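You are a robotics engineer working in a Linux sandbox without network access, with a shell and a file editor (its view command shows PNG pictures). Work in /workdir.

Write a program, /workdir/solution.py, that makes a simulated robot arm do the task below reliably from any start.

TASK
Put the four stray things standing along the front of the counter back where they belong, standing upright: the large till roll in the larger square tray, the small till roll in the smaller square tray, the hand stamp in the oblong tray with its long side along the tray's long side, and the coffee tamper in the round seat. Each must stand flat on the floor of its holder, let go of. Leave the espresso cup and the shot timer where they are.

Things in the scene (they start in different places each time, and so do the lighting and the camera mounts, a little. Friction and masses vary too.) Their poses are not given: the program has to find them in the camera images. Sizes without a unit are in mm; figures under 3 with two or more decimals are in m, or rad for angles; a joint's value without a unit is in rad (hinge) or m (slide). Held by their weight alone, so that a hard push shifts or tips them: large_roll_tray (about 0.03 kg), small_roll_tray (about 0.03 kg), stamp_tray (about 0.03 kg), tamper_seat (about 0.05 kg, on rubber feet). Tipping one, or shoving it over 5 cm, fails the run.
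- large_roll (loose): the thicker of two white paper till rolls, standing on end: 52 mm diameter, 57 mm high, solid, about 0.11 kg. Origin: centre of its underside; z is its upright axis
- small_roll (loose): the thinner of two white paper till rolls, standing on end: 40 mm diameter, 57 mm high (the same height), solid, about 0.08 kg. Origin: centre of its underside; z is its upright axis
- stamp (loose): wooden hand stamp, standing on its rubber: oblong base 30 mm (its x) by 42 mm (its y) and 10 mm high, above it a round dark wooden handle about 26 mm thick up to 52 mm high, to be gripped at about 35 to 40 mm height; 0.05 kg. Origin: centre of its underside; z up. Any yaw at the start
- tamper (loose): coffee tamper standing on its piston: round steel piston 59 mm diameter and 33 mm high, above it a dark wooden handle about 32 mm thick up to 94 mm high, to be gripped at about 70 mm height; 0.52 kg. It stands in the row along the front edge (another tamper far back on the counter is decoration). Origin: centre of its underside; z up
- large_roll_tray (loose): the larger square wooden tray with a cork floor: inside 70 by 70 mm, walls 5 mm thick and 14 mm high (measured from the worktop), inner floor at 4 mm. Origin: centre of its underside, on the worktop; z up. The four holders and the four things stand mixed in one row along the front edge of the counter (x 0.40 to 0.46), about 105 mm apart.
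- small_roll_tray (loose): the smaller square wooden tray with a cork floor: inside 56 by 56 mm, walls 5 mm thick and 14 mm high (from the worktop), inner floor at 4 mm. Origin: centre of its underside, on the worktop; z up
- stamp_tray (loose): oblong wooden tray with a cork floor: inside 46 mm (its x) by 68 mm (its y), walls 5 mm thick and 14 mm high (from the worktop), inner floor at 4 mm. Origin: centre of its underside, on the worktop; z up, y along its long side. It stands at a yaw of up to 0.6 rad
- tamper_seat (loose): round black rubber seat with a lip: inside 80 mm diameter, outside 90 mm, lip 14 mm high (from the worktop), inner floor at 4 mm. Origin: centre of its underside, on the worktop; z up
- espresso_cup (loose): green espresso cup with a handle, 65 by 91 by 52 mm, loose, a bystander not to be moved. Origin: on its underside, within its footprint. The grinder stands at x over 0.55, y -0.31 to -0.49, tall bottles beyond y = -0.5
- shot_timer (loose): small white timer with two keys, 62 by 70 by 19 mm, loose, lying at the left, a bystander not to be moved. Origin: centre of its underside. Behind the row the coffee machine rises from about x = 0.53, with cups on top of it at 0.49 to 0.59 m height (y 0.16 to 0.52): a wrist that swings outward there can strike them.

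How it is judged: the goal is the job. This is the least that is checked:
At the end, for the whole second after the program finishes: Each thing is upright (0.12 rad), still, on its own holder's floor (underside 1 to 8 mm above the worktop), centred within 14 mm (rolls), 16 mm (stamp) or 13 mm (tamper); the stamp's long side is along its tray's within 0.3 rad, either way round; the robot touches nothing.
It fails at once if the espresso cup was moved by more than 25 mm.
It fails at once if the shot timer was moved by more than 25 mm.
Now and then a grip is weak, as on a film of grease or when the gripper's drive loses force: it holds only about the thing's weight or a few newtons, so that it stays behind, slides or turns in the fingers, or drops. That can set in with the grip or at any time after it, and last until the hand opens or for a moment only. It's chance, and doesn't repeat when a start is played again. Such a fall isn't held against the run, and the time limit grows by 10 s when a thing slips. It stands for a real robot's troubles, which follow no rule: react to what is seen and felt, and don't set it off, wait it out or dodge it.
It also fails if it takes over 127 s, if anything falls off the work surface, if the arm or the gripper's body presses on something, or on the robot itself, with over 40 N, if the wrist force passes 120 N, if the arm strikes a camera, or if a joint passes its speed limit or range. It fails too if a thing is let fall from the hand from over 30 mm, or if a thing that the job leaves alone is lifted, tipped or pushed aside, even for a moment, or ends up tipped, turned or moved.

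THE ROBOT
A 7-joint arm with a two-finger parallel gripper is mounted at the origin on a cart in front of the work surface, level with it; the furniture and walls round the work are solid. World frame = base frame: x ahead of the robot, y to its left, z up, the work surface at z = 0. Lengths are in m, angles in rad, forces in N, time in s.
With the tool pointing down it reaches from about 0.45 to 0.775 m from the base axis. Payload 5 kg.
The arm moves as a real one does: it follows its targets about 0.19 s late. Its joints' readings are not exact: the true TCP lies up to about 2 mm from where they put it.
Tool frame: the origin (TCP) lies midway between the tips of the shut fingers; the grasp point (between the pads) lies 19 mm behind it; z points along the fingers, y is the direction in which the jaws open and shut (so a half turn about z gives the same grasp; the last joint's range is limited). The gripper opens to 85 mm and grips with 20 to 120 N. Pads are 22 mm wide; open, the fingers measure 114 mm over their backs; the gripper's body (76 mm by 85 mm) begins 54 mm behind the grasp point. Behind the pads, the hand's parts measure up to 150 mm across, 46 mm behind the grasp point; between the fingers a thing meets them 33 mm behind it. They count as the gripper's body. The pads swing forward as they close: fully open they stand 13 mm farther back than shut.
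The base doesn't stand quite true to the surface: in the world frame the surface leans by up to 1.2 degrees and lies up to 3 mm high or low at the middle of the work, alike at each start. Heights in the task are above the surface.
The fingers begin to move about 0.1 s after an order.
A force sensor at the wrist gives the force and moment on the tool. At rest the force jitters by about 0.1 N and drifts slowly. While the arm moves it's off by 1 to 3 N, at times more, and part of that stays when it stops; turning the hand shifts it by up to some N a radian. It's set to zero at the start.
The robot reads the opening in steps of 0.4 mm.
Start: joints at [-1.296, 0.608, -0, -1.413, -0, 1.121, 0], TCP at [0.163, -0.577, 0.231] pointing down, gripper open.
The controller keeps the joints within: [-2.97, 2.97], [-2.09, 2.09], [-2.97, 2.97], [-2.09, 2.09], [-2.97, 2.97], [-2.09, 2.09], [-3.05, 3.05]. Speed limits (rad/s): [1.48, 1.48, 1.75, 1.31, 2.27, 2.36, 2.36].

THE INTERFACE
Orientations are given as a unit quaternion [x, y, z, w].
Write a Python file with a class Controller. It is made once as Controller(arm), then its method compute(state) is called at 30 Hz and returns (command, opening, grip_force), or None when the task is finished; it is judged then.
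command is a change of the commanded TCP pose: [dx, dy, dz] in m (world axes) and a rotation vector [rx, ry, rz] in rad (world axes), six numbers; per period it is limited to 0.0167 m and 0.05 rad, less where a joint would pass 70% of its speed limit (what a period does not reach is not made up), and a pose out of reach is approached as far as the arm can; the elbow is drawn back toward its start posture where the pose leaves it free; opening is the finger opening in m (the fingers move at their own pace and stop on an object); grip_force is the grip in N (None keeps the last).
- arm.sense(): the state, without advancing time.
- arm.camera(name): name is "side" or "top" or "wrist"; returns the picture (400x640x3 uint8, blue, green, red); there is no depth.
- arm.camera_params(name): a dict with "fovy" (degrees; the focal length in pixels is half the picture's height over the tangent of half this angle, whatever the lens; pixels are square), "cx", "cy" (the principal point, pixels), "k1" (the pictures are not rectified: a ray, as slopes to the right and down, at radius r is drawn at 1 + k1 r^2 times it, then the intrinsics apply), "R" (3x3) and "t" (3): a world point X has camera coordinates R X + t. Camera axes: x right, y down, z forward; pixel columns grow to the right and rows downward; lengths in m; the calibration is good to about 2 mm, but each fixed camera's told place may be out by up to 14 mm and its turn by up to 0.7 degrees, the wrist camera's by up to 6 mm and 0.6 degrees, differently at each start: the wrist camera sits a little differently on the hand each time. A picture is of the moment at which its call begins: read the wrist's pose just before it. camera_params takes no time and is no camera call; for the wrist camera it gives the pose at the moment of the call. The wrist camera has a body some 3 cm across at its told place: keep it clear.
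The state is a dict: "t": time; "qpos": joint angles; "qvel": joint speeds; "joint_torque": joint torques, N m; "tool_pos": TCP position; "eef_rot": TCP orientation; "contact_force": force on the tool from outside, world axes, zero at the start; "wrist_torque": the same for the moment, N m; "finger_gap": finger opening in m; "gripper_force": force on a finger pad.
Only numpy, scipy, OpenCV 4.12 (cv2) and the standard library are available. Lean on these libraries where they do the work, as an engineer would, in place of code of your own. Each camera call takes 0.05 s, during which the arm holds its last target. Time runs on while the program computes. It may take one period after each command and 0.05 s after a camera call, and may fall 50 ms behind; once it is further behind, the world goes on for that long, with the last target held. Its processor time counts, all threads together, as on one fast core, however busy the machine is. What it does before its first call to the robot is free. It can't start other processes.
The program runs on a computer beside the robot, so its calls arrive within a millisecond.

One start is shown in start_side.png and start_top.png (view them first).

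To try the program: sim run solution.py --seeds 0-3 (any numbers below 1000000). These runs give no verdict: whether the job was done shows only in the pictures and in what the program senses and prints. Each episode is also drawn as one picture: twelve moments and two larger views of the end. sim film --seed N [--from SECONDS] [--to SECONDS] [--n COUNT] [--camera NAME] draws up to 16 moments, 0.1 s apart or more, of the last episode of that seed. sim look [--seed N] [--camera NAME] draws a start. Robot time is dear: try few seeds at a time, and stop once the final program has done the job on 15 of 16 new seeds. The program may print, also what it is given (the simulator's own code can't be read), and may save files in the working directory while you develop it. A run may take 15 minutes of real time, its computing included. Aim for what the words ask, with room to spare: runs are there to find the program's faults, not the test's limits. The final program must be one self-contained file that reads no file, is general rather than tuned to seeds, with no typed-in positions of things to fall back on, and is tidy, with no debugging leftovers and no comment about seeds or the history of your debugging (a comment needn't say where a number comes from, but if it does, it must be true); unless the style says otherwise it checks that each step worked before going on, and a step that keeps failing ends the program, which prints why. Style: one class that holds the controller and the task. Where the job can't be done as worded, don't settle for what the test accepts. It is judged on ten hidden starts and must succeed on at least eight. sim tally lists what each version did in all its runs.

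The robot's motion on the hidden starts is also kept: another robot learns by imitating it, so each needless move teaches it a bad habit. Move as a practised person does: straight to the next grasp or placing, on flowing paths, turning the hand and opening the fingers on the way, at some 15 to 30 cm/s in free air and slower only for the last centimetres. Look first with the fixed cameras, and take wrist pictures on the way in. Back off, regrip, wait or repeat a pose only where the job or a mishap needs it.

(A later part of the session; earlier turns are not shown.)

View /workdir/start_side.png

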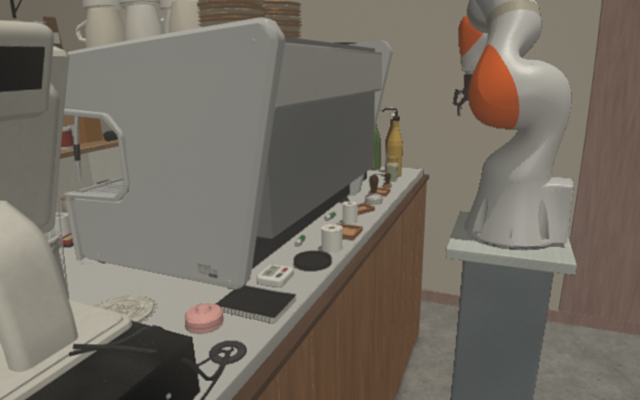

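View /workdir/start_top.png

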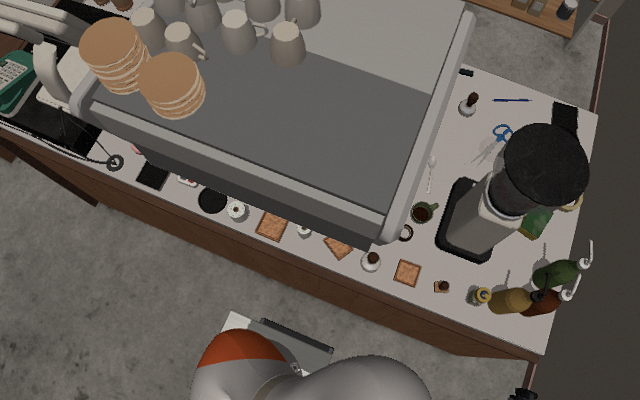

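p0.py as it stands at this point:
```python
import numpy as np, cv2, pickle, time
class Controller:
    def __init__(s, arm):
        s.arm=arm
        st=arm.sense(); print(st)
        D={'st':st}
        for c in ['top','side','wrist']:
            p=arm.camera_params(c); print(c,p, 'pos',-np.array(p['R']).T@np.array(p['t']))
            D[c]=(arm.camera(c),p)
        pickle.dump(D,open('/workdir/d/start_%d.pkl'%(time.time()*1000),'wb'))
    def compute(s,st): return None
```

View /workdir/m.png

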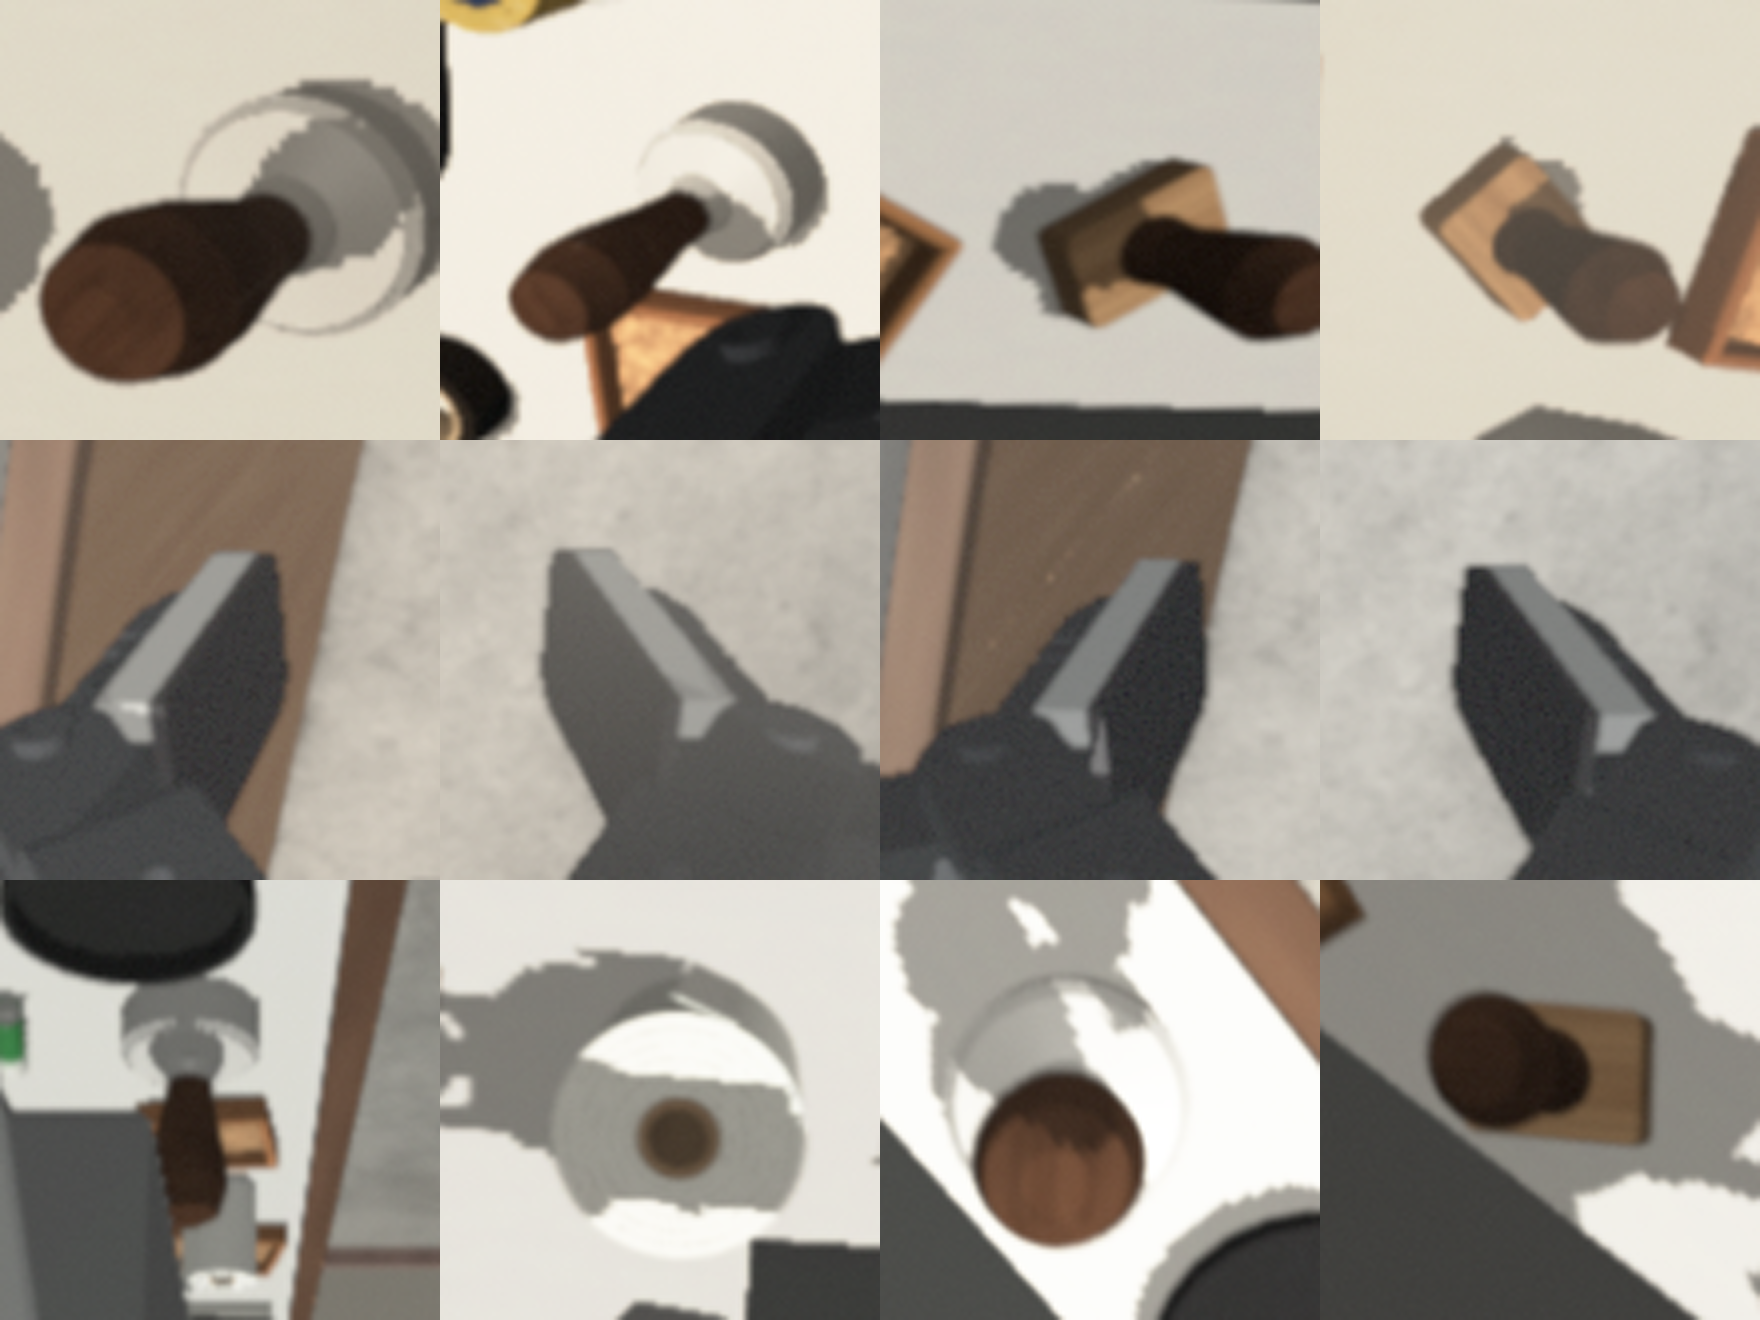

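```bash
cd /workdir; rm d/start_*; cat > p0.py <<'E'
import numpy as np, pickle, time
class Controller:
    def __init__(s, arm):
        D={'st':arm.sense()}
        for c in ['top','wrist']:
            p=arm.camera_params(c); D[c]=(arm.camera(c),p)
        pickle.dump(D,open('/workdir/d/start_%d.pkl'%(time.time()*1000),'wb'))
    def compute(s,st): return None
E
sim run p0.py --seeds 0-29 | tail -3; ls d | wc -l
cat > head.py <<'E'
"""Put two till rolls, a hand stamp and a coffee tamper back into their holders.

The top camera tells which item stands where in the row. Wrist pictures taken on the move
refine that in one Kalman filter, which also learns both cameras' mounting errors and the lean
of the worktop. Things are gripped from above and carried just over whatever stands between.
"""
from itertools import permutations
from types import SimpleNamespace

import cv2
import numpy as np
from scipy.ndimage import gaussian_filter1d
from scipy.optimize import linear_sum_assignment
from scipy.spatial.transform import Rotation

cv2.setNumThreads(1)


def turned(*profile):
    """Vertices of a solid of revolution, from (height, radius) pairs."""
    a = np.linspace(0, 2 * np.pi, 24, endpoint=False)
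    return np.vstack([np.c_[r * np.cos(a), r * np.sin(a), np.full(24, z)] for z, r in profile])


def box(dx, dy, z0, z1):
    return np.array([[i * dx / 2, j * dy / 2, z] for i in (-1, 1) for j in (-1, 1) for z in (z0, z1)])


def roll(r):
    return [(turned((.057, .0087)), "wood", 3.0, None),
            (turned((.057, r)), "shade", 0.6, None),
            (turned((0, r), (.057, r)), "shade", 0.4, None)]


# Convex parts of each item: (vertices, what its outline looks like, weight, part that hides it).
SHAPES = {
    "large_roll": roll(.026),
    "small_roll": roll(.020),
    "stamp": [(box(.030, .042, 0, .010), "wood", 1.0, 1),
              (turned((.010, .008), (.036, .013), (.045, .013), (.052, .009)), "wood", 1.0, 0)],
    "tamper": [(turned((.034, .010), (.070, .016), (.084, .016), (.094, .013)), "wood", 1.5, None),
               (turned((0, .0295), (.014, .0295)), "shade", 0.4, 0)],
    "large_roll_tray": [(box(.080, .080, 0, .014), "wood", 1.0, None)],
    "small_roll_tray": [(box(.066, .066, 0, .014), "wood", 1.0, None)],
    "stamp_tray": [(box(.056, .078, 0, .014), "wood", 1.0, None)],
    "tamper_seat": [(turned((0, .045), (.014, .045)), "black", 1.0, None)],
    "pad": [(box(.022, .0065, -.0375, 0), "any", 1.0, None)],
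}
# Turn that maps an item onto itself; items not listed are round.
SYMMETRY = {"stamp": np.pi, "stamp_tray": np.pi, "large_roll_tray": np.pi / 2, "small_roll_tray": np.pi / 2}
HOLDER = {"large_roll": "large_roll_tray", "small_roll": "small_roll_tray",
          "stamp": "stamp_tray", "tamper": "tamper_seat"}
KINDS = list(HOLDER) + list(HOLDER.values())
# Height at which an item's outline is seen, on average.
SEEN_AT = {"large_roll": .055, "small_roll": .055, "stamp": .022, "tamper": .060}
ROW_X, ROW_PITCH = .43, .105

# Layout of the filter's state: x and y of the eight items come first.
CAMERA = {"wrist": slice(16, 22), "top": slice(22, 28)}
PLANE = slice(28, 31)


class Controller:
E
cat > vis.py <<'E'
    # ------------------------------------------------------------------ pictures

    def make_view(self, name, image, params):
        """A picture with its camera, sorted into wood, black and plain (worktop, paper, steel)."""
        view = SimpleNamespace(name=name, R=np.array(params["R"]), t=np.array(params["t"]), k1=params["k1"],
                               f=image.shape[0] / 2 / np.tan(np.radians(params["fovy"]) / 2),
                               centre=np.array([params["cx"], params["cy"]]))
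        x, y = np.meshgrid(np.linspace(.39, .47, 9), np.linspace(-.45, .45, 120))
        uv = self.project(view, np.c_[x.ravel(), y.ravel(), np.zeros(x.size)])
        uv = uv[np.all((uv >= 0) & (uv < image.shape[1::-1]), axis=1)].astype(int)
        if len(uv) > 50:
            strip = image[uv[:, 1], uv[:, 0]]
            white = np.median(strip[np.argsort(strip.min(axis=1))[-len(strip) // 6:]], axis=0)
            if white.min() > .75 * self.white.get(name, np.zeros(3)).min():
                self.white[name] = white
        white = self.white.get(name, np.full(3, 220.))
        b, g, r = (c * np.float32(1 / w) for c, w in zip(cv2.split(cv2.GaussianBlur(image, (3, 3), .6)), white))
        wood = np.clip(((r - b) / (r + b + .12) - .06) / .08, 0, 1)
        light = (r + g + b) / 3
        plain = np.clip((light - .36) / .1, 0, 1) * (1 - wood)
        view.maps = cv2.merge([wood, 1 - wood - plain, plain, light])
        return view

    def in_camera(self, view, points):
        error = self.x[CAMERA[view.name]]
        turn = cv2.Rodrigues(error[3:])[0]
        return points @ (turn @ view.R).T + (turn @ view.t + error[:3])

    def project(self, view, points):
        c = self.in_camera(view, points)
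        slope = c[..., :2] / np.maximum(c[..., 2:], .01)
        r2 = np.minimum((slope ** 2).sum(axis=-1, keepdims=True), 2.5)
        return view.centre + view.f * slope * (1 + view.k1 * r2)

    def jacobians(self, view, point):
        """Change of a point's pixel with its world position and with the camera's error."""
        c = self.in_camera(view, point)
        lens = view.f / c[2] * np.array([[1, 0, -c[0] / c[2]], [0, 1, -c[1] / c[2]]])
        return lens @ view.R, lens @ np.c_[np.eye(3), np.cross(np.eye(3), c).T]

    def outlines(self, view, kind, origin, rot, count):
        """Per part: points on its outline, outward normals, the points' weight, and its look."""
        hulls = [cv2.convexHull(self.project(view, part[0] @ rot.T + origin).astype(np.float32))[:, 0]
                 for part in SHAPES[kind]]
        result = []
        for hull, (_, look, weight, cover) in zip(hulls, SHAPES[kind]):
            side = np.roll(hull, -1, axis=0) - hull
            length = np.hypot(*side.T)
            end = np.cumsum(length)
            s = (np.arange(count) + .5) / count * end[-1]
            i = np.searchsorted(end, s)
            along = side[i] / length[i, None]
            points = hull[i] + along * (s - end[i] + length[i])[:, None]
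            keep = np.array([cover is None or cv2.pointPolygonTest(hulls[cover], p, False) < 0
                             for p in points.tolist()])
            if keep.any():
                result.append((points[keep], along[keep, ::-1] * [1, -1], weight * end[-1] / count, look))
        return result

    @staticmethod
    def edge_scores(view, points, normals, look, shifts, reach):
        """For each shift and outline point: how well the picture shows that edge there."""
        inner, outer = (cv2.remap(view.maps, (shifts[:, None] + (points + d * normals)).astype(np.float32),
                                  None, cv2.INTER_LINEAR) for d in (-reach, reach))
        if look in ("wood", "black"):
            c = int(look == "black")
            return inner[..., c] * outer[..., 2] - .5 * inner[..., 2] - .3 * outer[..., c]
        step = np.abs(inner[..., 3] - outer[..., 3])
        if look == "shade":
            return np.sqrt(np.minimum(step / .3, 1)) * inner[..., 2] * outer[..., 2]
        return np.minimum(step / .3 + np.abs(inner[..., 0] - outer[..., 0]), 1)

    def best_shift(self, view, kind, origin, rots, shifts, reach, count):
        """The orientation and image shift at which an item's outline fits the picture best."""
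        best = None
        for index, rot in enumerate(rots):
            parts = self.outlines(view, kind, origin, rot, count)
            scores = [w * self.edge_scores(view, p, n, look, shifts, reach) for p, n, w, look in parts]
            total = sum(s.sum(axis=1) for s in scores)
            k = total.argmax()
            if best is None or total[k] > best[0]:
                best = total[k], index, k, parts, scores
        score, index, k, parts, scores = best
        normals = np.vstack([part[1] for part in parts])
        seen = np.maximum(np.concatenate([s[k] for s in scores]), 0)
        whole = sum(len(p) * w for p, _, w, _ in parts)
        return SimpleNamespace(score=score, share=score / whole, index=index, shift=shifts[k],
                               support=(normals.T * seen) @ normals / whole)

    @staticmethod
    def grid(half, step):
        """Offsets covering +-half along two axes."""
        a, b = (np.arange(-n, n + 1) * step for n in np.ceil(np.broadcast_to(half, 2) / step))
        return np.stack(np.meshgrid(a, b), axis=-1).reshape(-1, 2)

    def match(self, view, kind, xy, yaw, span, yaw_span, base=0.):
        """Fit a standing item within xy +- span and yaw +- yaw_span, coarse to fine."""
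        xy = np.array(xy, float)
        lift = [0, 0, SEEN_AT.get(kind, .01)]
        to_pixels = self.jacobians(view, self.on_top(xy, base) + lift)[0][:, :2]
        pixel = 1 / np.sqrt(abs(np.linalg.det(to_pixels)))
        coarse = max(1., min(2.5, .0025 / pixel))
        yaw_span = min(yaw_span, SYMMETRY.get(kind, 0) / 2)
        for half, step, yaw_half, yaw_step, reach, count in (
                (span, coarse * pixel, yaw_span, .2, coarse, 24),
                (coarse * pixel * 1.2, coarse * pixel * .3, .12 * (yaw_span > 0), .04, 1.2, 40)):
            n = round(yaw_half / yaw_step)
            yaws = yaw + np.arange(-n, n + 1) * yaw_step
            rots = Rotation.from_euler("z", yaws).as_matrix()
            fit = self.best_shift(view, kind, self.on_top(xy, base), rots,
                                  self.grid(half, step) @ to_pixels.T, reach, count)
            xy, yaw = xy + np.linalg.solve(to_pixels, fit.shift), yaws[fit.index]
        fit.xy, fit.yaw, fit.pixel, fit.score = xy, yaw, pixel, fit.score * pixel
        return fit

    # ------------------------------------------------------------------ scene estimate

    def start_filter(self):
        self.white = {}
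        self.x = np.zeros(31)
        self.P = np.diag(np.r_[[.03] * 16, [.003] * 3, [.006] * 3, [.008] * 3, [.007] * 3, .002, .012, .012] ** 2)
        self.items = {}

    def on_top(self, xy, height=0.):
        """The world point at a height above the worktop."""
        return np.r_[xy[:2], self.x[PLANE] @ [1, xy[0] - ROW_X, xy[1]] + height]

    def place_of(self, item):
        return self.x[item.index].copy()

    def set_place(self, item, xy, sigma):
        self.x[item.index] = xy
        self.P[item.index, :] = self.P[:, item.index] = 0
        self.P[item.index, item.index] = np.eye(2) * sigma ** 2

    def update(self, H, residual, noise):
        gain = self.P @ H.T @ np.linalg.inv(H @ self.P @ H.T + noise)
        self.x += gain @ residual
        self.P -= gain @ H @ self.P
        self.P = (self.P + self.P.T) / 2

    def sight_model(self, view, item):
        """Change of an item's pixel with the filter's state, and with its own x and y."""
        xy = self.place_of(item)
        world, camera = self.jacobians(view, self.on_top(xy, item.base + SEEN_AT.get(item.kind, .01)))
        H = np.zeros((2, len(self.x)))
        H[:, item.index], H[:, CAMERA[view.name]] = world[:, :2], camera
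        H[:, PLANE] = np.outer(world[:, 2], [1, xy[0] - ROW_X, xy[1]])
        return H, world[:, :2]

    def absorb(self, view, item, fit):
        H, to_pixels = self.sight_model(view, item)
        noise = .3 * np.linalg.inv(fit.support + 1e-3 * np.eye(2)) + np.eye(2) * (.0007 / fit.pixel) ** 2
        self.update(H, to_pixels @ (fit.xy - self.place_of(item)), noise)
        weight = (fit.share / fit.pixel / 1000) ** 2
        if item.kind in SYMMETRY:
            item.yaw_weight += weight
            item.yaw += self.wrap(fit.yaw - item.yaw, SYMMETRY[item.kind]) * weight / item.yaw_weight

    @staticmethod
    def wrap(angle, period):
        return (angle + period / 2) % period - period / 2

    def survey(self, view):
        """Name the eight items of the row from the top picture."""
        x, y = np.meshgrid(np.linspace(.38, .48, 34), (np.arange(280) / 35 - 4) * ROW_PITCH)
        uv = self.project(view, np.stack([x, y, np.full_like(x, .01)], axis=-1)).astype(np.float32)
        wood = cv2.remap(view.maps, uv, None, cv2.INTER_LINEAR)[..., 0]
        phase = np.angle(np.sum(wood * np.exp(2j * np.pi * y / ROW_PITCH))) % (2 * np.pi)
        slots = (phase / (2 * np.pi) + np.arange(-4, 4)) * ROW_PITCH
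        fits = [[self.match(view, kind, (ROW_X, slot), 0., np.array([.05, .021]), np.pi) for kind in KINDS]
                for slot in slots]
        self.table = np.array([[fit.score for fit in row] for row in fits])
        for slot, k in zip(*linear_sum_assignment(self.table, maximize=True)):
            fit = fits[slot][k]
            item = SimpleNamespace(kind=KINDS[k], index=slice(2 * slot, 2 * slot + 2), yaw=fit.yaw,
                                   yaw_weight=0., base=0., sightings=0, fit=fit)
            self.items[item.kind] = item
            self.set_place(item, fit.xy, .03)
        for item in self.items.values():
            self.absorb(view, item, item.fit)

    def calibrate_on_pads(self, view, state):
        """The open pads show how the wrist camera really sits on the hand."""
        rot = Rotation.from_quat(state["eef_rot"]).as_matrix()
        origins = [state["tool_pos"] + rot @ [0, side * (state["finger_gap"] / 2 + .00325), -.013] for side in (-1, 1)]
        self.padres=[]
        for origin in origins:
            fit = self.best_shift(view, "pad", origin, [rot], self.grid(20, .7), 1.2, 60)
            H = np.zeros((2, len(self.x)))
            H[:, CAMERA["wrist"]] = self.jacobians(view, origin)[1]
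            self.padres+=[*fit.shift,fit.share]
            if not getattr(self,'noup',0): self.update(H, fit.shift, np.eye(2) * 1.5 ** 2)
E
cat > t1.py <<'E'
import pickle,glob,time,sys
exec(open('head.py').read()+open('vis.py').read())
def draw(c,view,im,kind,origin,rot,z):
    for p,n,w,l in c.outlines(view,kind,origin,rot,40):
        for q in (p+.5)*z-.5: cv2.circle(im,tuple(int(v) for v in q.round()),1,{'l':(255,0,0),'s':(0,200,0),'t':(0,0,255)}[kind[0]] if 'stamp' not in kind and kind!='pad' else (255,0,255),-1)
if __name__=='__main__':
  out=[];pr=[];pads=[]
  for f in sorted(glob.glob('d/start*')):
    D=pickle.load(open(f,'rb')); c=Controller(); c.start_filter(); t=time.process_time()
    v=c.make_view('top',*D['top']); c.survey(v); t=time.process_time()-t
    # margin of assignment
    T=c.table; r,k=linear_sum_assignment(T,maximize=True); m=[]
    for i in range(8):
        T2=T.copy(); T2[i,k[i]]=-9; a,b=linear_sum_assignment(T2,maximize=True); m.append(T[r,k].sum()-T2[a,b].sum())
    print(len(out),'%.2f'%t,' '.join('%s %.2f/%.0f'%(KINDS[k[i]][:7]+KINDS[k[i]][-1],c.items[KINDS[k[i]]].fit.share,m[i]*1e3) for i in range(8)))
    im=cv2.resize(D['top'][0],None,fx=3,fy=3,interpolation=cv2.INTER_CUBIC)
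    for it in c.items.values(): draw(c,v,im,it.kind,c.on_top(c.place_of(it)),Rotation.from_euler('z',it.yaw).as_matrix(),3)
    ce=c.project(v,np.array([.43,0,0]))*3; e=c.project(v,np.array([.43,-.3,0]))*3-ce
    M=cv2.getRotationMatrix2D(tuple(ce),np.degrees(np.arctan2(e[1],e[0])),1); M[:,2]+=np.array([450,65])-ce
    out.append(cv2.warpAffine(im,M,(900,130)))
    w=c.make_view('wrist',*D['wrist']); c.noup=1; c.calibrate_on_pads(w,D['st']); pr.append(c.padres); c.noup=0; c.calibrate_on_pads(w,D['st'])
    im=cv2.resize(D['wrist'][0],None,fx=2,fy=2); st=D['st']; rot = Rotation.from_quat(st["eef_rot"]).as_matrix()
    for s in(-1,1): draw(c,w,im,'pad',st["tool_pos"] + rot @ [0, s * (st["finger_gap"] / 2 + .00325), -.013],rot,2)
    pads.append(im[440:640,350:980])
  cv2.imwrite('m.png',np.hstack([np.vstack(out[:15]),np.vstack(out[15:30])]))
  cv2.imwrite('m2.png',np.vstack([np.hstack(pads[i:i+3]) for i in range(0,12,3)]))
  print(np.round(pr,1),np.mean(pr,0),np.std(pr,0))
E
python3 t1.py
```

View /workdir/m.png

View /workdir/m2.png

```text
seed 29: ran (1.4 s)
  peaks (forces smoothed over 0.04 s; joint_speed as a share of its limit): {'wrist_N': 0.02, 'joint_speed': 0.0}
30 run
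34
0 0.50 large_rl 0.83/123 tamper_t 0.97/439 stampp 0.87/115 small_ry 0.54/195 tamperr 0.61/115 large_ry 0.70/160 small_rl 0.82/123 stamp_ty 0.97/160
1 0.50 small_rl 0.80/91 large_ry 0.98/144 large_rl 0.77/91 stamp_ty 0.55/144 stampp 0.74/119 small_ry 0.80/157 tamperr 0.53/119 tamper_t 0.71/373
2 0.52 stampp 0.89/115 stamp_ty 0.96/187 large_rl 0.81/102 tamper_t 0.44/271 tamperr 0.63/115 small_ry 0.68/197 small_rl 0.74/102 large_ry 0.68/187
3 0.54 tamperr 0.72/153 large_ry 0.97/255 stampp 0.84/153 small_ry 0.55/198 large_rl 0.50/78 stamp_ty 0.95/239 small_rl 0.76/78 tamper_t 0.61/325
4 0.50 small_rl 0.52/29 tamper_t 0.91/426 stampp 0.85/146 stamp_ty 0.55/61 large_rl 0.50/29 small_ry 0.70/116 tamperr 0.63/136 large_ry 0.68/61
5 0.47 large_rl 0.64/10 small_ry 0.97/278 stampp 0.89/100 tamper_t 0.38/227 tamperr 0.47/100 stamp_ty 0.77/93 small_rl 0.67/10 large_ry 0.64/93
6 0.46 stampp 0.87/117 tamper_t 0.94/462 small_rl 0.60/5 small_ry 0.53/170 large_rl 0.58/5 stamp_ty 0.85/122 tamperr 0.66/117 large_ry 0.67/122
7 0.45 stampp 0.83/147 small_ry 0.97/234 large_rl 0.62/2 stamp_ty 0.59/49 small_rl 0.49/2 tamper_t 0.64/362 tamperr 0.85/147 large_ry 0.67/49
8 0.47 tamperr 0.81/151 small_ry 0.98/325 stampp 0.90/171 tamper_t 0.47/304 large_rl 0.41/24 stamp_ty 0.82/118 small_rl 0.70/24 large_ry 0.71/118
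9 0.48 small_rl 0.61/123 tamper_t 0.86/399 tamperr 0.62/136 small_ry 0.56/156 stampp 0.81/136 stamp_ty 0.88/119 large_rl 0.84/123 large_ry 0.65/119
10 0.50 small_rl 0.71/138 tamper_t 0.97/391 tamperr 0.71/127 large_ry 0.53/108 stampp 0.59/127 stamp_ty 0.98/108 large_rl 0.84/138 small_ry 0.90/230
11 0.51 large_rl 0.63/21 stamp_ty 0.95/144 stampp 0.86/144 large_ry 0.61/144 small_rl 0.56/21 small_ry 0.75/212 tamperr 0.70/144 tamper_t 0.62/365
12 0.51 small_rl 0.80/126 small_ry 0.97/285 large_rl 0.83/126 large_ry 0.57/92 stampp 0.75/177 tamper_t 0.61/321 tamperr 0.82/177 stamp_ty 0.79/92
13 0.51 small_rl 0.60/89 tamper_t 0.92/418 tamperr 0.52/128 small_ry 0.53/191 large_rl 0.68/89 large_ry 0.69/120 stampp 0.86/128 stamp_ty 0.78/120
14 0.49 small_rl 0.67/1 small_ry 0.94/239 large_rl 0.49/1 tamper_t 0.40/268 stampp 0.59/130 large_ry 0.69/150 tamperr 0.74/130 stamp_ty 0.93/150
15 0.50 stampp 0.72/96 stamp_ty 0.95/147 tamperr 0.55/96 large_ry 0.57/147 large_rl 0.73/38 tamper_t 0.60/317 small_rl 0.68/38 small_ry 0.74/188
16 0.51 stampp 0.74/87 large_ry 0.96/157 small_rl 0.49/90 stamp_ty 0.54/106 tamperr 0.36/87 tamper_t 0.62/257 large_rl 0.72/90 small_ry 0.65/106
17 0.50 stampp 0.90/119 small_ry 0.99/251 large_rl 0.62/6 stamp_ty 0.59/59 small_rl 0.26/6 tamper_t 0.63/277 tamperr 0.79/95 large_ry 0.70/59
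18 0.46 large_rl 0.85/112 small_ry 0.94/226 small_rl 0.69/112 stamp_ty 0.57/58 stampp 0.85/157 tamper_t 0.59/318 tamperr 0.74/157 large_ry 0.68/58
19 0.49 small_rl 0.72/58 stamp_ty 0.93/189 stampp 0.85/131 small_ry 0.57/193 large_rl 0.62/58 tamper_t 0.58/344 tamperr 0.61/131 large_ry 0.68/189
20 0.49 small_rl 0.54/24 stamp_ty 0.97/197 large_rl 0.57/24 tamper_t 0.38/228 tamperr 0.29/69 large_ry 0.69/197 stampp 0.84/69 small_ry 0.73/203
21 0.50 large_rl 0.53/126 stamp_ty 0.92/176 small_rl 0.67/126 tamper_t 0.54/314 stampp 0.78/150 large_ry 0.63/176 tamperr 0.79/150 small_ry 0.80/231
22 0.49 stampp 0.88/179 large_ry 0.99/160 tamperr 0.86/179 stamp_ty 0.57/139 large_rl 0.58/13 tamper_t 0.65/381 small_rl 0.62/13 small_ry 0.74/139
23 0.46 stampp 0.85/112 small_ry 0.91/278 large_rl 0.85/88 large_ry 0.50/80 tamperr 0.54/112 tamper_t 0.65/333 small_rl 0.85/88 stamp_ty 0.83/80
24 0.51 large_rl 0.58/12 stamp_ty 0.94/186 small_rl 0.69/12 small_ry 0.54/145 tamperr 0.40/101 tamper_t 0.63/265 stampp 0.91/101 large_ry 0.67/175
25 0.47 tamperr 0.41/99 small_ry 0.92/291 stampp 0.79/99 large_ry 0.56/101 large_rl 0.51/57 stamp_ty 0.83/101 small_rl 0.58/57 tamper_t 0.63/350
26 0.47 stampp 0.75/96 tamper_t 0.78/329 large_rl 0.72/88 large_ry 0.54/60 tamperr 0.46/96 stamp_ty 0.80/60 small_rl 0.64/88 small_ry 0.76/199
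27 0.49 stampp 0.87/71 small_ry 0.99/290 small_rl 0.61/77 tamper_t 0.45/256 tamperr 0.46/71 large_ry 0.65/113 large_rl 0.76/77 stamp_ty 0.79/113
28 0.49 stampp 0.83/168 large_ry 0.99/148 tamperr 0.75/168 stamp_ty 0.55/148 large_rl 0.67/47 small_ry 0.89/189 small_rl 0.73/47 tamper_t 0.63/374
29 0.46 large_rl 0.79/111 large_ry 0.94/230 small_rl 0.70/111 tamper_t 0.44/255 tamperr 0.38/86 small_ry 0.84/263 stampp 0.90/86 stamp_ty 0.93/230
[[ -3.5   3.5   0.5   3.5   0.7   0.5]
 [  1.4   9.1   0.5   2.1  10.5   0.5]
 [  1.4  10.5   0.5   5.6   6.3   0.5]
 [ -9.1   3.5   0.5  -6.3   7.    0.5]
 [ -0.7   6.3   0.5   7.7   3.5   0.5]
 [  0.   -3.5   0.4  -1.4  -7.    0.4]
 [ -5.6   0.7   0.5  -0.7   2.1   0.5]
 [  1.4  -7.7   0.4   3.5  -9.1   0.4]
 [ -6.3   2.8   0.5  -1.4   7.    0.5]
 [ -7.7   6.3   0.5  -7.7   6.3   0.5]
 [  3.5   9.1   0.5   2.8   9.1   0.5]
 [  2.1   3.5   0.4   7.    1.4   0.4]
 [  1.4   7.7   0.5   3.5   4.9   0.5]
 [  2.8   4.2   0.5   8.4   1.4   0.5]
 [ -5.6   1.4   0.5   2.8  -1.4   0.5]
 [-14.   -0.7   0.5  -7.    3.5   0.4]
 [ -6.3  -5.6   0.5   1.4  -4.2   0.5]
 [ -4.9   9.1   0.5   0.7  10.5   0.5]
 [ -1.4  11.2   0.5   4.9  11.2   0.5]
 [ -7.    1.4   0.5  -4.9   5.6   0.5]
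 [ -2.1  -4.2   0.5   3.5  -2.1   0.5]
 [ -2.1   2.1   0.5   2.8   0.    0.5]
 [  0.7   4.9   0.5   1.4   3.5   0.5]
 [ -3.5   8.4   0.5   5.6   7.7   0.6]
 [ -9.8 -11.9   0.4  -7.7  -8.4   0.4]
 [ -9.8   7.7   0.6  -6.3   7.    0.5]
 [ -4.2  11.2   0.5  -0.7  12.6   0.6]
 [  6.3   0.    0.5   7.   -2.8   0.5]
 [ -5.6  -9.1   0.4  -4.2  -4.2   0.4]
 [ -2.1  11.2   0.5   3.5   9.1   0.6]] [-3.01        3.10333333  0.47841299  0.98        3.05666667  0.49128138] [4.60140196 6.20513139 0.0411253  4.73591948 5.85517909 0.04314078]
```

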